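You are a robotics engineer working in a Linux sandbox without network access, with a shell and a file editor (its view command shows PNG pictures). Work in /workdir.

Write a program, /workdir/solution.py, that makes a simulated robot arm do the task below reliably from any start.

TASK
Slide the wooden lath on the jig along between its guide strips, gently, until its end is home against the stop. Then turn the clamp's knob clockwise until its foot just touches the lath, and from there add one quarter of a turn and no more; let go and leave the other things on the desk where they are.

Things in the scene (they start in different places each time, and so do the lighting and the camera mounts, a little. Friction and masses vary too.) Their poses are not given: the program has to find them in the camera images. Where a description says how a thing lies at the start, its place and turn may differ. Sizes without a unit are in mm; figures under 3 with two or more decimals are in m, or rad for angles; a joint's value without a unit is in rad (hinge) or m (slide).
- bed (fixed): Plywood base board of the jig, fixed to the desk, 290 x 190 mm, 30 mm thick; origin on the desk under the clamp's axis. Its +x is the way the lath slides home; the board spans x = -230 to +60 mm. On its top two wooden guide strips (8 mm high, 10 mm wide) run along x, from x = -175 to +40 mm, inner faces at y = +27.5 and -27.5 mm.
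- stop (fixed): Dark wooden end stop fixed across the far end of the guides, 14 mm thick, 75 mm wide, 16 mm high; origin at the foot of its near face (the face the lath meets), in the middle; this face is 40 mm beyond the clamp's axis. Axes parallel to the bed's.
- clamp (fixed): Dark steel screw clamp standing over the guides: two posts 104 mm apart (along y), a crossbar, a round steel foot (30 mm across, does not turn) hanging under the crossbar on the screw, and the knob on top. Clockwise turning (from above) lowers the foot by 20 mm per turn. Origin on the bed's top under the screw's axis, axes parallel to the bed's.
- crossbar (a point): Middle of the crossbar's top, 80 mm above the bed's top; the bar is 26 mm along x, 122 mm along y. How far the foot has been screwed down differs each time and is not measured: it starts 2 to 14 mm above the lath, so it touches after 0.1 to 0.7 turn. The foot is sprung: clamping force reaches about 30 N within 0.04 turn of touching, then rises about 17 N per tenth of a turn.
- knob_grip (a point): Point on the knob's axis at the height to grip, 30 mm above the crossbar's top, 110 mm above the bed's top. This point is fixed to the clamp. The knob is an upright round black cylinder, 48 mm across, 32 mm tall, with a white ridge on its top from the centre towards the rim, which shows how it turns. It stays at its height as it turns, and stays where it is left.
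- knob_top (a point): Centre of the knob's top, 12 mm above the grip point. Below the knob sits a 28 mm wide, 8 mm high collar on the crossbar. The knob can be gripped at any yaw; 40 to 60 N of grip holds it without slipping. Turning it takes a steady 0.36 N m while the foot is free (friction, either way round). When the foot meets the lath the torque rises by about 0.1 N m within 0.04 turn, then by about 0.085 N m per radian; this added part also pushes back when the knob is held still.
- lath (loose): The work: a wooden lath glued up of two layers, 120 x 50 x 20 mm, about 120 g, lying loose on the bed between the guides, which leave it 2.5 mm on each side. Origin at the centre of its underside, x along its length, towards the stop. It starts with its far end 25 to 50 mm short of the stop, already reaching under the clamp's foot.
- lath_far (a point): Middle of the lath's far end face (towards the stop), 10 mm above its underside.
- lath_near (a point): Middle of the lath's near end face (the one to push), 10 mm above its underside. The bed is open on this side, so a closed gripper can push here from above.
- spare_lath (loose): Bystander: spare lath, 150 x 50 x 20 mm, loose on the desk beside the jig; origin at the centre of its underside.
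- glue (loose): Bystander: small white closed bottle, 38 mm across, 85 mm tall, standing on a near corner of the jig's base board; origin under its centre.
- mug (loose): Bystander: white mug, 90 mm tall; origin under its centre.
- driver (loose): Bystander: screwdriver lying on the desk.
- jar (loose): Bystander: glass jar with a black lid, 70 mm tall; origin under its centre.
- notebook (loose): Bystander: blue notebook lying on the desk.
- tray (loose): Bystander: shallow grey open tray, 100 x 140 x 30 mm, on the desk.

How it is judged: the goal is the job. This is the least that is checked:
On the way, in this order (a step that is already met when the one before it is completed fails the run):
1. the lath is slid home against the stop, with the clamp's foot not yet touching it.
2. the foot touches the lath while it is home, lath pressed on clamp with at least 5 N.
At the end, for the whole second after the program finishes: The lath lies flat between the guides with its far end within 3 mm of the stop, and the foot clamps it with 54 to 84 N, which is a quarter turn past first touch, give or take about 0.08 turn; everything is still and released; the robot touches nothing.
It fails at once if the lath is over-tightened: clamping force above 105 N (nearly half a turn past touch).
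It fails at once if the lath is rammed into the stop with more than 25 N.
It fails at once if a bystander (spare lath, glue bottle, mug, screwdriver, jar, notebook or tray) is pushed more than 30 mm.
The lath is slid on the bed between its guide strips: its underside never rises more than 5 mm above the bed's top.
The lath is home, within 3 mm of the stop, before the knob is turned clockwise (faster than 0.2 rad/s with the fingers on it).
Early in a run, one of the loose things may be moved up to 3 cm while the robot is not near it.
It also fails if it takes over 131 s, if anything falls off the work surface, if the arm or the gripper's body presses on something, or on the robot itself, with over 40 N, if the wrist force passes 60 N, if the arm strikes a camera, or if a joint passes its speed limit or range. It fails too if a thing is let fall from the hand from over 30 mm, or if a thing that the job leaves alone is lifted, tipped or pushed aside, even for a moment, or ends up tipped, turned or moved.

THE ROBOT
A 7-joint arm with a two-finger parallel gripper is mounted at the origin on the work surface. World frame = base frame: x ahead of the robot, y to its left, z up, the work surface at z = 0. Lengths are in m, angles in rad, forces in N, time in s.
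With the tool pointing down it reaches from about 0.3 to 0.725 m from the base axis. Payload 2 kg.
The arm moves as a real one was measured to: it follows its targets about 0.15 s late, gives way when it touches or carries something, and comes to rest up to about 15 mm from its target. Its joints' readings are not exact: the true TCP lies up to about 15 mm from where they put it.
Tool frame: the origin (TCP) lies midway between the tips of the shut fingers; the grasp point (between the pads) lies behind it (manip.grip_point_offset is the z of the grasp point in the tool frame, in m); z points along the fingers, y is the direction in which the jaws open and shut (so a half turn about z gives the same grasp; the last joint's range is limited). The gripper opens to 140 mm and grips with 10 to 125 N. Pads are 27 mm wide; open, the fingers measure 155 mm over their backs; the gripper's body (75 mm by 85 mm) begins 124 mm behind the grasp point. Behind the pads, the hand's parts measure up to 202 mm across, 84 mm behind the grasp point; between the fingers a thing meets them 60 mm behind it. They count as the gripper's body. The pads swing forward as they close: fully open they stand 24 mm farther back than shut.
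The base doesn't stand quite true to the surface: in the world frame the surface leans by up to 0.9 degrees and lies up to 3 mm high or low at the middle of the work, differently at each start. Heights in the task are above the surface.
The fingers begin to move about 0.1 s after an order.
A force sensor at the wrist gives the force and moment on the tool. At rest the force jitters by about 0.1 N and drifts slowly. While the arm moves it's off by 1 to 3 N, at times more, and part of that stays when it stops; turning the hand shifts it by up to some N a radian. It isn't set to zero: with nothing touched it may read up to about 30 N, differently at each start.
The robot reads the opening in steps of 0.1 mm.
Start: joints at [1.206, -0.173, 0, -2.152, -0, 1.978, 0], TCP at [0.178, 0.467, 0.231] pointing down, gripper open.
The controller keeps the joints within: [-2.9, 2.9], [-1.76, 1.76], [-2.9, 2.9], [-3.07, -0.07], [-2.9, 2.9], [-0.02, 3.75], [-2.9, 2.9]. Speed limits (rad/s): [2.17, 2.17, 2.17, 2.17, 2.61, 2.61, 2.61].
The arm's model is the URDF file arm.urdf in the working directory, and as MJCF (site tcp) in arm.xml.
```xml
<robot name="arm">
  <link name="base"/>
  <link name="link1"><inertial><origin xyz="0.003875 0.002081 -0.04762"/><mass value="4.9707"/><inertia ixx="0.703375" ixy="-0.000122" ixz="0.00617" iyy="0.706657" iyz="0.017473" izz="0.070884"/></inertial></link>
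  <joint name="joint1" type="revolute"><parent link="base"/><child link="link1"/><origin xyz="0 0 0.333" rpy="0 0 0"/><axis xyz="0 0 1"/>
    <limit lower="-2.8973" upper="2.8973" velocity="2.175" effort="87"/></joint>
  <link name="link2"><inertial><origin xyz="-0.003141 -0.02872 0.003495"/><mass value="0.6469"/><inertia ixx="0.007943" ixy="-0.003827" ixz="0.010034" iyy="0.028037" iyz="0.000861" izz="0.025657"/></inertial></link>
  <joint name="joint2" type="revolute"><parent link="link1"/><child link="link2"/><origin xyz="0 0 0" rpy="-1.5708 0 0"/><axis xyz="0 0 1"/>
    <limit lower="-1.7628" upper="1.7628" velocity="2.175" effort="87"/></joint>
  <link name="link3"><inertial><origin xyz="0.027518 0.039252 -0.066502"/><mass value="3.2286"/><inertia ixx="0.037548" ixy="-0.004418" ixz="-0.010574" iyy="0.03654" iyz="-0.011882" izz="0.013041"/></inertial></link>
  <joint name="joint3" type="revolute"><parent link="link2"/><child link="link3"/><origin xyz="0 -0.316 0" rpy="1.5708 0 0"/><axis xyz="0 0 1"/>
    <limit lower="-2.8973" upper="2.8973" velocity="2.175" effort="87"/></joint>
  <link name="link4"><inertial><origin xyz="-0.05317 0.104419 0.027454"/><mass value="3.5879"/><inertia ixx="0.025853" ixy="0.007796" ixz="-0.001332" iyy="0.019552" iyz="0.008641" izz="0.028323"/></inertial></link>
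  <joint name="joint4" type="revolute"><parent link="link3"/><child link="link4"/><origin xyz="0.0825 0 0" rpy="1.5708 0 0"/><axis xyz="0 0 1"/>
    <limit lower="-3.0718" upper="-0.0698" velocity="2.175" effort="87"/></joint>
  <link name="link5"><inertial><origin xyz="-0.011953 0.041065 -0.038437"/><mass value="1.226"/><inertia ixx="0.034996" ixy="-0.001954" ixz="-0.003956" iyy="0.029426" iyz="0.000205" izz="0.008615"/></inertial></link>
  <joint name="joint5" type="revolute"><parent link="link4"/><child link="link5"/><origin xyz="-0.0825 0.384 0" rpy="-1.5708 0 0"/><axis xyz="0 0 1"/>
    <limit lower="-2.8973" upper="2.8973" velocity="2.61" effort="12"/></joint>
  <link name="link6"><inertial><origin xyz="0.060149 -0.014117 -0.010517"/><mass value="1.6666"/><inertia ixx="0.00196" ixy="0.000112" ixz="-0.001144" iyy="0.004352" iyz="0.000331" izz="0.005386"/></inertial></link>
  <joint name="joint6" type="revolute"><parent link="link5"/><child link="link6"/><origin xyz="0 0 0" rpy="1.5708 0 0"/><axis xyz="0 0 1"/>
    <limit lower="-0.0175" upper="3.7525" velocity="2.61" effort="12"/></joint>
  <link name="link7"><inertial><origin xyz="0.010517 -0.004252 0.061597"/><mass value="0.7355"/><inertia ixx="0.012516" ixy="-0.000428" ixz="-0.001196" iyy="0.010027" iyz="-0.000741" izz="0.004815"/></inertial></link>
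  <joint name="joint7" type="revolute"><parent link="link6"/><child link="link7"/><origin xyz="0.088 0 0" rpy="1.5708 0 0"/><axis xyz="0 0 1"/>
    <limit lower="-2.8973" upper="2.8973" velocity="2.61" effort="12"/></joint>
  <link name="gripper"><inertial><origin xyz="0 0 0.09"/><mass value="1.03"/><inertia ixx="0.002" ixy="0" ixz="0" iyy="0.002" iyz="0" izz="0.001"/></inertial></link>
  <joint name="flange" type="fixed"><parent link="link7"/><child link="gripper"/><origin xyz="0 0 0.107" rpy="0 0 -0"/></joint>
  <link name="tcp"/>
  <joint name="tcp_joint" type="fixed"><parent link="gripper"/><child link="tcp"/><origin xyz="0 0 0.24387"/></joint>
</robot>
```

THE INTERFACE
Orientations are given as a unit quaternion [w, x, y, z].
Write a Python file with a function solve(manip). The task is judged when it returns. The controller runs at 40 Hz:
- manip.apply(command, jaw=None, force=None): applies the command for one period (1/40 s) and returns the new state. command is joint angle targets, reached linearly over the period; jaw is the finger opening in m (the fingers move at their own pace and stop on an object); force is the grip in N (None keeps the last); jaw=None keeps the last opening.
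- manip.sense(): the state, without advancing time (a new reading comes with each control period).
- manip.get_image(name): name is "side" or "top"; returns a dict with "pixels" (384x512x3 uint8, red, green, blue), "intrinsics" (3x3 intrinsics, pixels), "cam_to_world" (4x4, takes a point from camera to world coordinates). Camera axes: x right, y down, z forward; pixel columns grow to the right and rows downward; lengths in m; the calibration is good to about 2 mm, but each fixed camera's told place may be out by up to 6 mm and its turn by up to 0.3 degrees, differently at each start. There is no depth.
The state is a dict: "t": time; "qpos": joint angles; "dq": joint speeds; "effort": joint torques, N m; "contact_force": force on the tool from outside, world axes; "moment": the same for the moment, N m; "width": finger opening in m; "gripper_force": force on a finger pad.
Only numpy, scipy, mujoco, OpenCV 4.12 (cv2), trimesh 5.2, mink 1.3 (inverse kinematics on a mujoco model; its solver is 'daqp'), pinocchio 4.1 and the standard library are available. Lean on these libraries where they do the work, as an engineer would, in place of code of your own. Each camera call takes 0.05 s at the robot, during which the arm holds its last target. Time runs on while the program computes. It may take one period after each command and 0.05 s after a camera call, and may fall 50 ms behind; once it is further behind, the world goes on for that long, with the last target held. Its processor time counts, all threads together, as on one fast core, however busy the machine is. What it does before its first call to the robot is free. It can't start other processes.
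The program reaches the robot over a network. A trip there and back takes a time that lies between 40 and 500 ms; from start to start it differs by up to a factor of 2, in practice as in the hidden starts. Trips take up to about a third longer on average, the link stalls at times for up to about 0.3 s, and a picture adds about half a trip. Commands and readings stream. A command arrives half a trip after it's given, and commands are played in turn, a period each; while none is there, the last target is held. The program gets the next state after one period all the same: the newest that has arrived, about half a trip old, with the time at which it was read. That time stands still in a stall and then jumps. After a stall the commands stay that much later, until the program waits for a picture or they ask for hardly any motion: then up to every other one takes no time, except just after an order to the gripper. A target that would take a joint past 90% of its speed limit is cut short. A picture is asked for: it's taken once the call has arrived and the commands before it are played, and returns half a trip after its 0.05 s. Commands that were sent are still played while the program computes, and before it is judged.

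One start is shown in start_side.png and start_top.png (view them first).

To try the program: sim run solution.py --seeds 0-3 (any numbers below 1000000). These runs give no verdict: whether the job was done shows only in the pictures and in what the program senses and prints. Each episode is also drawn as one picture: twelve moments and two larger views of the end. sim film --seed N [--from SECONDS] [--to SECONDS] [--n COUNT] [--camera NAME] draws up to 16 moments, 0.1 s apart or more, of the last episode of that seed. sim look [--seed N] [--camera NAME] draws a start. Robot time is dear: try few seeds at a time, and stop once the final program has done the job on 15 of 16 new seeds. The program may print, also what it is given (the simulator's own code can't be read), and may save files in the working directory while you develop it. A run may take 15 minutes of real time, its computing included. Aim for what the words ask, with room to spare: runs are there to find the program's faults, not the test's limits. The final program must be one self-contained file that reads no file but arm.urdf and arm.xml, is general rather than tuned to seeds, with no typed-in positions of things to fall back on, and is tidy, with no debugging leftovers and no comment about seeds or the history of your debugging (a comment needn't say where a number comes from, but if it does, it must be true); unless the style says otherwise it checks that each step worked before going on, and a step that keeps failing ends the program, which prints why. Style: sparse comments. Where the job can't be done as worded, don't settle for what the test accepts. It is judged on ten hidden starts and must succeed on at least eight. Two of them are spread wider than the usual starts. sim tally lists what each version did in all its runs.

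View /workdir/start_side.png

View /workdir/start_top.png

```bash
cd /workdir; ls -la; cat arm.xml; sim --help; sim run --help; sim look --help; sim film --help; nproc
```

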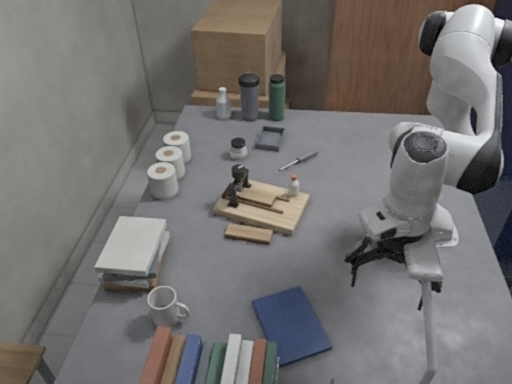

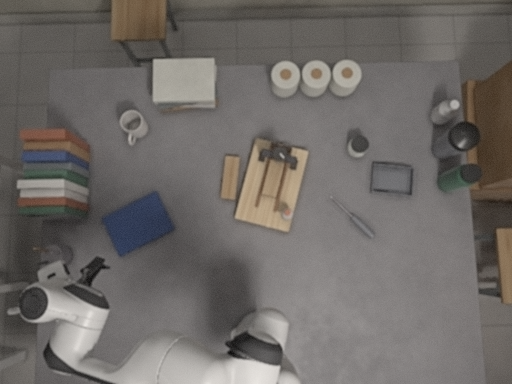

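```text
total 516
drwxr-xr-x  3 agent agent   4096 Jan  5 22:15 .
drwxr-xr-x 23 root  root    4096 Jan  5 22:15 ..
-rw-r--r--  1 agent agent   3564 Jan  1  1970 arm.urdf
-rw-r--r--  1 agent agent   2537 Jan  1  1970 arm.xml
drwxr-xr-x  2 agent agent   4096 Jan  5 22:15 pics
-rw-r--r--  1 agent agent 245434 Jan  1  1970 start_side.png
-rw-r--r--  1 agent agent 259751 Jan  1  1970 start_top.png
<mujoco model="arm">
  <compiler angle="radian" eulerseq="XYZ"/>
  <worldbody>
    <body name="link1" pos="0 0 0.333" euler="0 0 0">
      <joint name="joint1" axis="0 0 1" range="-2.8973 2.8973" armature="0.135"/>
      <inertial pos="0.003875 0.002081 -0.04762" mass="4.9707" fullinertia="0.703375 0.706657 0.070884 -0.000122 0.00617 0.017473"/>
      <body name="link2" pos="0 0 0" euler="-1.5708 0 0">
        <joint name="joint2" axis="0 0 1" range="-1.7628 1.7628" armature="0.271"/>
        <inertial pos="-0.003141 -0.02872 0.003495" mass="0.6469" fullinertia="0.007943 0.028037 0.025657 -0.003827 0.010034 0.000861"/>
        <body name="link3" pos="0 -0.316 0" euler="1.5708 0 0">
          <joint name="joint3" axis="0 0 1" range="-2.8973 2.8973" armature="0.0984"/>
          <inertial pos="0.027518 0.039252 -0.066502" mass="3.2286" fullinertia="0.037548 0.03654 0.013041 -0.004418 -0.010574 -0.011882"/>
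          <body name="link4" pos="0.0825 0 0" euler="1.5708 0 0">
            <joint name="joint4" axis="0 0 1" range="-3.0718 -0.0698" armature="0.0771"/>
            <inertial pos="-0.05317 0.104419 0.027454" mass="3.5879" fullinertia="0.025853 0.019552 0.028323 0.007796 -0.001332 0.008641"/>
            <body name="link5" pos="-0.0825 0.384 0" euler="-1.5708 0 0">
              <joint name="joint5" axis="0 0 1" range="-2.8973 2.8973" armature="0.0378"/>
              <inertial pos="-0.011953 0.041065 -0.038437" mass="1.226" fullinertia="0.034996 0.029426 0.008615 -0.001954 -0.003956 0.000205"/>
              <body name="link6" pos="0 0 0" euler="1.5708 0 0">
                <joint name="joint6" axis="0 0 1" range="-0.0175 3.7525" armature="0.0402"/>
                <inertial pos="0.060149 -0.014117 -0.010517" mass="1.6666" fullinertia="0.00196 0.004352 0.005386 0.000112 -0.001144 0.000331"/>
                <body name="link7" pos="0.088 0 0" euler="1.5708 0 0">
                  <joint name="joint7" axis="0 0 1" range="-2.8973 2.8973" armature="0.0228"/>
                  <inertial pos="0.010517 -0.004252 0.061597" mass="0.7355" fullinertia="0.012516 0.010027 0.004815 -0.000428 -0.001196 -0.000741"/>
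                  <body name="gripper" pos="0 0 0.107" euler="0 0 -0">
                    <inertial pos="0 0 0.090" mass="1.03" diaginertia="0.002 0.002 0.001"/>
                    <site name="tcp" pos="0 0 0.24387"/>
                  </body>
                </body>
              </body>
            </body>
          </body>
        </body>
      </body>
    </body>
  </worldbody>
</mujoco>usage: sim [-h] {run,look,film,tally} ...

positional arguments:
  {run,look,film,tally}

options:
  -h, --help            show this help message and exit
usage: sim run [-h] [--seeds SEEDS] [--film] program

positional arguments:
  program

options:
  -h, --help     show this help message and exit
  --seeds SEEDS
  --film
usage: sim look [-h] [--seed SEED] [--camera CAMERA]

options:
  -h, --help       show this help message and exit
  --seed SEED
  --camera CAMERA
usage: sim film [-h] [--seed SEED] [--from START] [--to STOP] [--n N]
                [--camera CAMERA]

options:
  -h, --help       show this help message and exit
  --seed SEED
  --from START
  --to STOP
  --n N
  --camera CAMERA
4
```

```bash
cd /workdir; mkdir -p data; cat > grab.py <<'E'
import numpy as np, pickle, glob
def solve(m):
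    s=m.sense(); print(s, m.grip_point_offset, [a for a in dir(m) if a[0]!='_'])
    d={}
    for n in('top','side'):
        d[n]=m.get_image(n); print(m.sense()['t'])
    d['top2']=m.get_image('top')
    print(d['top']['intrinsics'],d['top']['cam_to_world'],d['side']['intrinsics'],d['side']['cam_to_world'])
    key=int(abs(d['top']['cam_to_world'][0,3])*1e7)
    print('key',key)
    pickle.dump(d,open(f'data/g{key}.pkl','wb'))
E
time sim run grab.py --seeds 0-3; time sim look --seed 5; ls pics data
```

```text
seed 0: ran (2.63 s)
  peaks (forces smoothed over 0.04 s; joint_speed as a share of its limit): {'wrist_N': 0.06, 'joint_speed': 0.0}
  printed:
    {'t': 0.0, 'qpos': array([ 1.20598264e+00, -1.71069797e-01,  3.38064408e-05, -2.15166186e+00,
           -2.33873077e-07,  1.97844690e+00,  3.29972846e-05]), 'dq': array([-0.00321336, -0.00156678, -0.00291597, -0.00031344,  0.00122447,
            0.00461795,  0.00048977]), 'effort': array([ -0.09499426, -26.51229288,  -0.2788559 ,  24.17604986,
             0.65270742,   2.60823071,  -0.05413994]), 'contact_force': array([  4.54395396,   8.51566579, -14.24984523]), 'moment': array([ 0.20620919, -0.28004187, -0.10446454]), 'gripper_force': 0.0, 'width': 0.14003900000000002} -0.0188 ['Unreachable', 'apply', 'get_image', 'grip_point_offset', 'sense']
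    0.2667
    0.7167
    [[475.90296568   0.         249.602776  ]
     [  0.         475.90296568 182.81639797]
     [  0.           0.           1.        ]] [[-0.00731832 -0.98816853  0.15319728  0.27386607]
     [-0.99994518  0.008379    0.00627916 -0.01601238]
     [-0.00748851 -0.15314293 -0.98817568  1.6435398 ]
     [ 0.          0.          0.          1.        ]] [[445.82192749   0.         255.87982573]
     [  0.         445.82192749 192.78202339]
     [  0.           0.           1.        ]] [[-0.99202129 -0.09288382  0.08524296  0.38819616]
     [-0.1251254   0.64276697 -0.75577394  1.08653629]
     [ 0.01540781 -0.7604099  -0.64926065  1.04809135]
     [ 0.          0.          0.          1.        ]]
    key 2738660
seed 1: ran (2.95 s)
  peaks (forces smoothed over 0.04 s; joint_speed as a share of its limit): {'wrist_N': 0.04, 'joint_speed': 0.0}
  printed:
    {'t': 0.0, 'qpos': array([ 1.20600382e+00, -1.71028392e-01,  2.78642044e-05, -2.15167511e+00,
            5.79359675e-06,  1.97851032e+00, -8.84531065e-06]), 'dq': array([-0.00277291, -0.00052184,  0.00277356,  0.00238157,  0.00169267,
            0.00248065,  0.00124336]), 'effort': array([ -0.32455544, -26.12683529,  -0.53647088,  24.26809303,
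             0.66270113,   2.64604683,  -0.05301846]), 'contact_force': array([ 1.20794716, -8.2735309 , -3.6787054 ]), 'moment': array([-0.08862192,  0.01718758, -0.09332104]), 'gripper_force': 0.0, 'width': 0.14003900000000002} -0.0188 ['Unreachable', 'apply', 'get_image', 'grip_point_offset', 'sense']
    0.3583
    0.925
    [[475.90296568   0.         249.602776  ]
     [  0.         475.90296568 182.81639797]
     [  0.           0.           1.        ]] [[-1.99982284e-02 -9.88883688e-01  1.47340162e-01  2.76601529e-01]
     [-9.99791926e-01  2.03725261e-02  1.03156829e-03  9.64994149e-03]
     [-4.02179235e-03 -1.47288874e-01 -9.89085341e-01  1.66480695e+00]
     [ 0.00000000e+00  0.00000000e+00  0.00000000e+00  1.00000000e+00]] [[445.82192749   0.         255.87982573]
     [  0.         445.82192749 192.78202339]
     [  0.           0.           1.        ]] [[-0.99552413 -0.05811051  0.07453109  0.40054817]
     [-0.09442505  0.64457392 -0.75868858  1.11044179]
     [-0.00395302 -0.76233039 -0.64717598  1.05106556]
     [ 0.          0.          0.          1.        ]]
    key 2766015
seed 2: ran (2.48 s)
  peaks (forces smoothed over 0.04 s; joint_speed as a share of its limit): {'wrist_N': 0.04, 'joint_speed': 0.0}
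  printed:
    {'t': 0.0, 'qpos': array([ 1.20603237e+00, -1.71054349e-01,  1.77278520e-05, -2.15166538e+00,
           -1.72395640e-05,  1.97851835e+00,  5.18932218e-06]), 'dq': array([ 0.0017686 ,  0.00047021,  0.00163725, -0.00281237,  0.00152044,
            0.00086547,  0.00025451]), 'effort': array([ -0.0402105 , -26.59486716,  -0.23258602,  24.15856418,
             0.65831447,   2.6020703 ,  -0.07223045]), 'contact_force': array([ -0.34168702,  -3.02504749, -12.27016104]), 'moment': array([ 0.10527008,  0.17650911, -0.04849745]), 'gripper_force': 0.0, 'width': 0.14003900000000002} -0.0188 ['Unreachable', 'apply', 'get_image', 'grip_point_offset', 'sense']
    0.3
    0.675
    [[475.90296568   0.         249.602776  ]
     [  0.         475.90296568 182.81639797]
     [  0.           0.           1.        ]] [[ 0.01443028 -0.98700571  0.16003592  0.26296287]
     [-0.99984266 -0.01589475 -0.00787448  0.00789057]
     [ 0.01031589 -0.15989711 -0.98707978  1.6661831 ]
     [ 0.          0.          0.          1.        ]] [[445.82192749   0.         255.87982573]
     [  0.         445.82192749 192.78202339]
     [  0.           0.           1.        ]] [[-0.99146309 -0.08443876  0.09935308  0.38092638]
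     [-0.13037847  0.65106373 -0.74774158  1.10229363]
     [-0.00154682 -0.75431169 -0.65651465  1.08305722]
     [ 0.          0.          0.          1.        ]]
    key 2629628
seed 3: ran (2.68 s)
  peaks (forces smoothed over 0.04 s; joint_speed as a share of its limit): {'wrist_N': 0.04, 'joint_speed': 0.0}
  printed:
    {'t': 0.0, 'qpos': array([ 1.20601180e+00, -1.71054799e-01, -3.54706926e-06, -2.15166650e+00,
            3.42577500e-05,  1.97849056e+00,  1.19102995e-05]), 'dq': array([ 0.00033817,  0.00165807, -0.00040914, -0.00135444,  0.00015125,
           -0.00222708,  0.00017832]), 'effort': array([  0.32820421, -26.54921311,   0.18535521,  24.15050036,
             0.67175105,   2.61379675,  -0.05216831]), 'contact_force': array([4.06665674, 0.0943603 , 0.59601928]), 'moment': array([ 0.00183772, -0.05979224, -0.03559402]), 'gripper_force': 0.0, 'width': 0.14003900000000002} -0.0188 ['Unreachable', 'apply', 'get_image', 'grip_point_offset', 'sense']
    0.3167
    0.8167
    [[475.90296568   0.         249.602776  ]
     [  0.         475.90296568 182.81639797]
     [  0.           0.           1.        ]] [[ 2.33070216e-02 -9.88562544e-01  1.48999593e-01  2.55593247e-01]
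     [-9.99700196e-01 -2.19274500e-02  1.08951861e-02  1.24694169e-03]
     [-7.50339174e-03 -1.49208856e-01 -9.88777233e-01  1.66233454e+00]
     [ 0.00000000e+00  0.00000000e+00  0.00000000e+00  1.00000000e+00]] [[445.82192749   0.         255.87982573]
     [  0.         445.82192749 192.78202339]
     [  0.           0.           1.        ]] [[-0.9927622  -0.06902264  0.09828064  0.35202593]
     [-0.11984977  0.62183968 -0.77391953  1.11462464]
     [-0.00769684 -0.78009697 -0.62561128  1.0373304 ]
     [ 0.          0.          0.          1.        ]]
    key 2555932
4 run
picture: /workdir/pics/look_1.png
data:
g2555932.pkl
g2629628.pkl
g2738660.pkl
g2766015.pkl

pics:
look_1.png

real	0m3.345s
user	0m0.021s
sys	0m0.004s

real	0m1.381s
user	0m0.016s
sys	0m0.008s
```

```bash
cd /workdir; cat > crop.py <<'E'
import pickle,glob,cv2,numpy as np,sys,os
fs=sorted(glob.glob('data/g*.pkl'),key=os.path.getmtime)[int(sys.argv[1]):int(sys.argv[2])]
cols=[]
for f in fs:
    d=pickle.load(open(f,'rb'));r=[]
    for n in('top','side'):
        c=d[n];p=c['intrinsics']@(np.linalg.inv(c['cam_to_world'])@[.52,-.03,.05,1])[:3];p=(p[:2]/p[2]).astype(int)
        r.append(cv2.resize(c['pixels'][p[1]-80:p[1]+80,p[0]-80:p[0]+80,::-1],None,fx=5,fy=5,interpolation=cv2.INTER_CUBIC))
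    cols.append(np.hstack(r))
cv2.imwrite(sys.argv[3],np.vstack(cols))
E
python crop.py 0 2 a.png; python crop.py 2 4 b.png
```

View /workdir/a.png

View /workdir/b.png

View /workdir/pics/look_1.png

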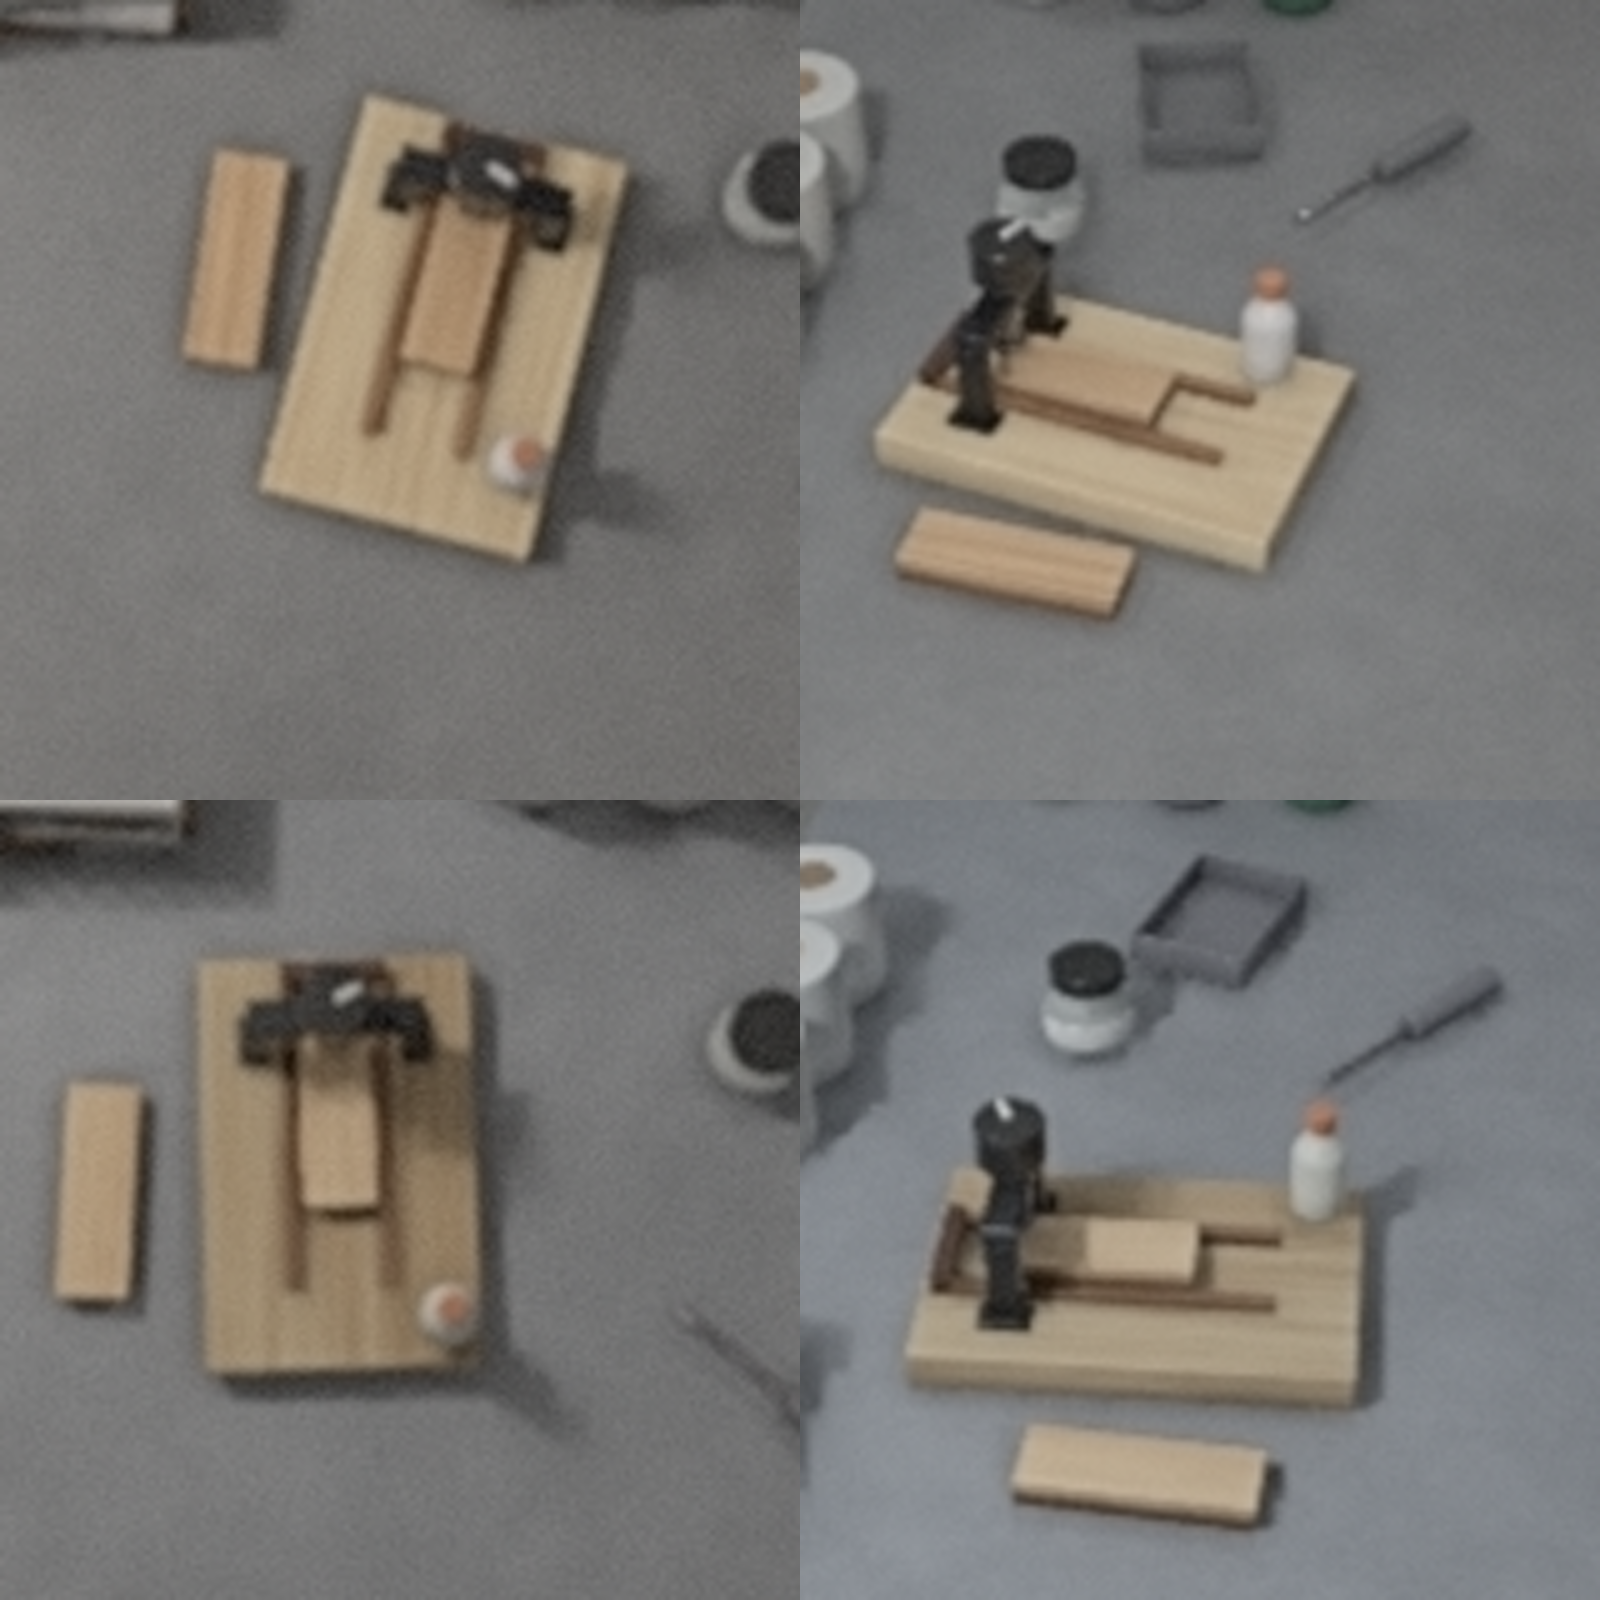

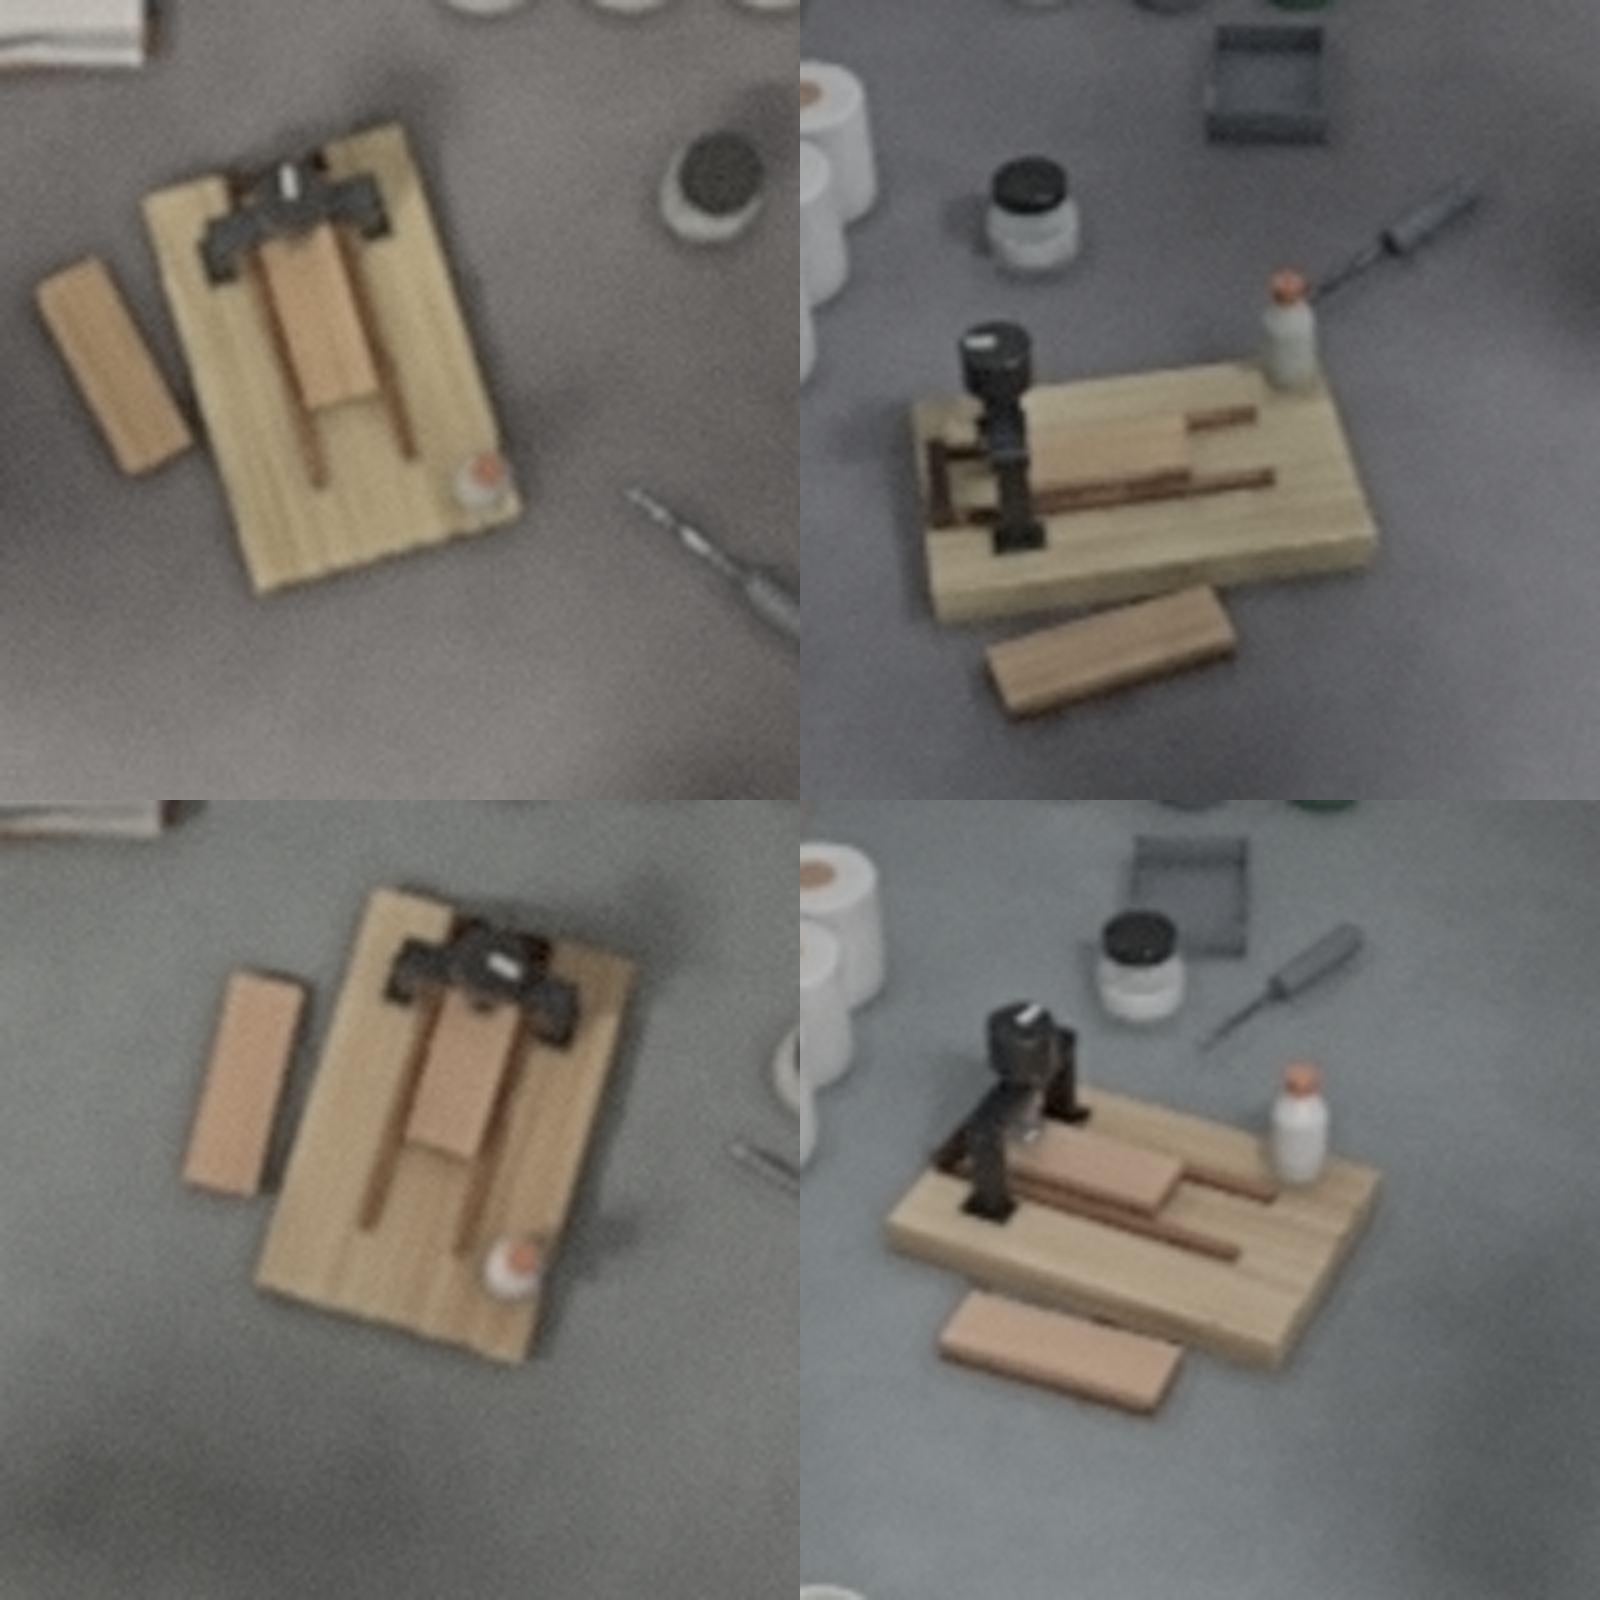

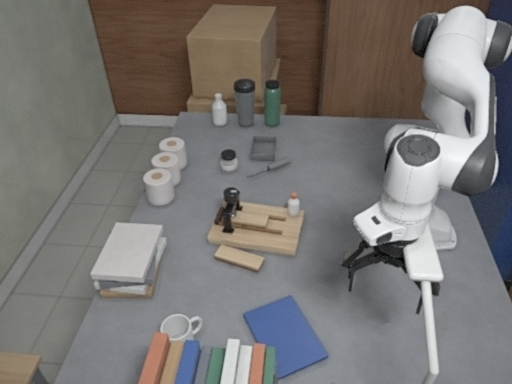

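```bash
cd /workdir; cat > vis.py <<'E'
import cv2
import numpy as np
from scipy.ndimage import map_coordinates
from scipy.optimize import minimize

# Jig frame: origin on the bed's top under the screw, x towards the stop.
BED_TOP = 0.030
LATH_LENGTH, LATH_HEIGHT = 0.120, 0.020
HOME_X = 0.040 - LATH_LENGTH
KNOB_WIDTH, KNOB_GRIP_Z, KNOB_TOP_Z = 0.048, 0.110, 0.122
GLUE_HEIGHT = 0.085


class StepFailed(Exception):
    pass


def rot_z(angle):
    c, s = np.cos(angle), np.sin(angle)
    return np.array([[c, -s, 0], [s, c, 0], [0, 0, 1]])


def wrap(angle, period=2 * np.pi):
    return (angle + period / 2) % period - period / 2


def to_world(pose, points):
    return np.asarray(points) @ rot_z(pose[2]).T + [pose[0], pose[1], BED_TOP]


def grid(xs, ys, zs):
    return np.stack(np.meshgrid(xs, ys, zs, indexing="ij"), axis=-1)


def box(xs, ys, zs):
    return grid(xs, ys, zs).reshape(-1, 3)


class View:
    """A camera's picture, averaged over a few frames against noise."""

    def __init__(self, frames):
        self.rgb = np.mean([f["pixels"] for f in frames], axis=0).astype(np.float32)
        self.eye = frames[0]["cam_to_world"][:3, 3]
        self.matrix = frames[0]["intrinsics"] @ np.linalg.inv(frames[0]["cam_to_world"])[:3]

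    def project(self, points):
        p = points @ self.matrix[:, :3].T + self.matrix[:, 3]
        return p[..., :2] / p[..., 2:]

    def sample(self, points):
        uv = self.project(points).astype(np.float32).reshape(len(points), -1, 2)
        return cv2.remap(self.rgb, uv, None, cv2.INTER_LINEAR) + 1.0


def woodness(rgb):
    return (rgb[..., 0] + rgb[..., 1] - 2 * rgb[..., 2]) / (rgb.sum(axis=-1) + 30)


def search_jig(view):
    """Rough (x, y, yaw): a wooden rectangle with a dark bar across its far end."""
    cell = 0.005
    xs, ys = np.arange(0.0, 1.1, cell), np.arange(-0.7, 0.7, cell)
    wood = woodness(view.sample(grid(xs, ys, BED_TOP)))
    wood = np.clip((wood - np.median(wood)) / 0.12, 0, 1)
    span = np.arange(-54, 55) * cell
    best = (-1, None)
    for yaw in np.radians(np.arange(-180, 180, 4)):
        x, y, _ = np.moveaxis(grid(span, span, 0)[:, :, 0] @ rot_z(yaw), -1, 0)
        outside = np.maximum(abs(x + 0.085) - 0.145, abs(y) - 0.095)
        clamp = (abs(x - 0.015) < 0.022) & (abs(y) < 0.062)
        template = np.select([clamp, outside < 0, outside < 0.025], [-2, 1, -1], 0)
        scores = cv2.matchTemplate(wood, template.astype(np.float32), cv2.TM_CCORR)
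        _, score, _, (j, i) = cv2.minMaxLoc(scores / np.sum(template > 0))
        if score > best[0]:
            best = (score, np.array([xs[i] - span[0], ys[j] - span[0], yaw]))
    print('score',best[0])
    if best[0] < 0.5:
        raise StepFailed("the jig is not in the top picture")
    return best[1]


def jig_parts():
    """Convex parts in drawing order, as (material, vertices)."""
    turn = np.linspace(0, 2 * np.pi, 16, endpoint=False)
    rim = np.c_[np.cos(turn), np.sin(turn), 0 * turn] * KNOB_WIDTH / 2
    parts = [(1, box([-0.230, 0.060], [-0.095, 0.095], [-BED_TOP, 0])),
             (2, box([-0.230, 0.060], [-0.095, 0.095], 0))]
    parts += [(3, box([-0.175, 0.040], [s * 0.0275, s * 0.0375], [0, 0.008])) for s in (-1, 1)]
    parts += [(4, box([0.040, 0.054], [-0.0375, 0.0375], [0, 0.016])),
              (5, box([-0.117, 0.003], [-0.025, 0.025], [0.008, LATH_HEIGHT])),
              (6, box([-0.117, 0.003], [-0.025, 0.025], LATH_HEIGHT))]
    parts += [(7, box([-0.011, 0.011], [s * 0.043, s * 0.061], [0, 0.080])) for s in (-1, 1)]
    parts += [(7, box([-0.013, 0.013], [-0.061, 0.061], [0.066, 0.080])),
              (7, np.r_[rim + [0, 0, KNOB_TOP_Z - 0.032], rim + [0, 0, KNOB_TOP_Z]])]
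    return parts


def fit_jig(view, guess):
    """The pose at which each material of the drawn jig covers the most even colour."""
    zoom, parts = 3, jig_parts()
    outline = view.project(to_world(guess, np.vstack([v for _, v in parts])))
    low = np.maximum(outline.min(axis=0).astype(int) - 10, 0)
    high = outline.max(axis=0).astype(int) + 10
    rgb = cv2.resize(view.rgb[low[1]:high[1], low[0]:high[0]], None, fx=zoom, fy=zoom)
    channels = [np.log(rgb.sum(axis=-1) + 60).ravel().astype(float), 4 * woodness(rgb).ravel().astype(float)]

    def unevenness(pose):
        labels = np.zeros(rgb.shape[:2], np.uint8)
        for material, vertices in parts:
            uv = (view.project(to_world(pose, vertices)) - low + 0.5) * zoom - 0.5
            cv2.fillConvexPoly(labels, cv2.convexHull(np.rint(uv * 16).astype(np.int32)), material, shift=4)
        labels = labels.ravel().astype(np.intp)
        count = np.maximum(np.bincount(labels), 1)
        return -sum(np.sum(np.bincount(labels, c) ** 2 / count) for c in channels)

    for size in (0.010, 0.003):
        simplex = guess + np.vstack([np.zeros(3), np.diag([size, size, 5 * size])])
        guess = minimize(unevenness, guess, method="Nelder-Mead",
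                         options=dict(initial_simplex=simplex, xatol=3e-4, fatol=np.inf, maxfev=90)).x
    return guess
E
cat > tv.py <<'E'
from vis import *
import pickle,glob,os,time
rows=[]
for f in sorted(glob.glob('data/g*.pkl'),key=os.path.getmtime):
    d=pickle.load(open(f,'rb'));V=[View([d['top'],d['top2']]),View([d['side']])]
    t=time.process_time();g=search_jig(V[0]);t1=time.process_time();P=[fit_jig(v,g) for v in V];print(g.round(4),np.round(P,4),t1-t,time.process_time()-t1)
    r=[]
    for v,p in zip(V,P):
        im=cv2.resize(v.rgb,None,fx=4,fy=4,interpolation=cv2.INTER_CUBIC)
        for m,x in jig_parts(): cv2.polylines(im,[cv2.convexHull(np.rint((v.project(to_world(p,x))+.5)*4-.5).astype(np.int32))],True,(0,255,0))
        c=(v.project(to_world(p,[-.08,0,.02]))*4).astype(int);r.append(im[c[1]-200:c[1]+200,c[0]-220:c[0]+220])
    for v,p in zip(V,P):
        s=v.sample(to_world(p,grid(np.linspace(0,-.2,400),np.linspace(.05,-.05,200),.02)));r.append(s)
        h=(s[...,0]-s[...,1])/(s[...,0]+s[...,1]);r.append(np.dstack([h*1500]*3))
    rows.append(np.hstack(r))
cv2.imwrite('a.png',np.vstack(rows)[...,::-1].clip(0,255).astype(np.uint8))
E
python tv.py
```

View /workdir/a.png

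```text
score 0.6672388456716863
[ 0.66   -0.085  -0.2793] [[ 0.6606 -0.0783 -0.2467]
 [ 0.6629 -0.0642 -0.2459]] 0.08369275300000001 0.250589025
score 0.7052408854166666
[0.64   0.02   0.0698] [[0.6366 0.0172 0.0437]
 [0.6371 0.022  0.0382]] 0.08545584300000009 0.182193759
score 0.6926625672000755
[0.645  0.04   0.2793] [[0.643  0.044  0.2715]
 [0.6465 0.0384 0.2811]] 0.08162344100000007 0.2245940660000001
score 0.678330235318159
[ 0.66   -0.085  -0.2793] [[ 0.6611 -0.0851 -0.2951]
 [ 0.6533 -0.0754 -0.2792]] 0.08445603300000015 0.2354472099999998
```

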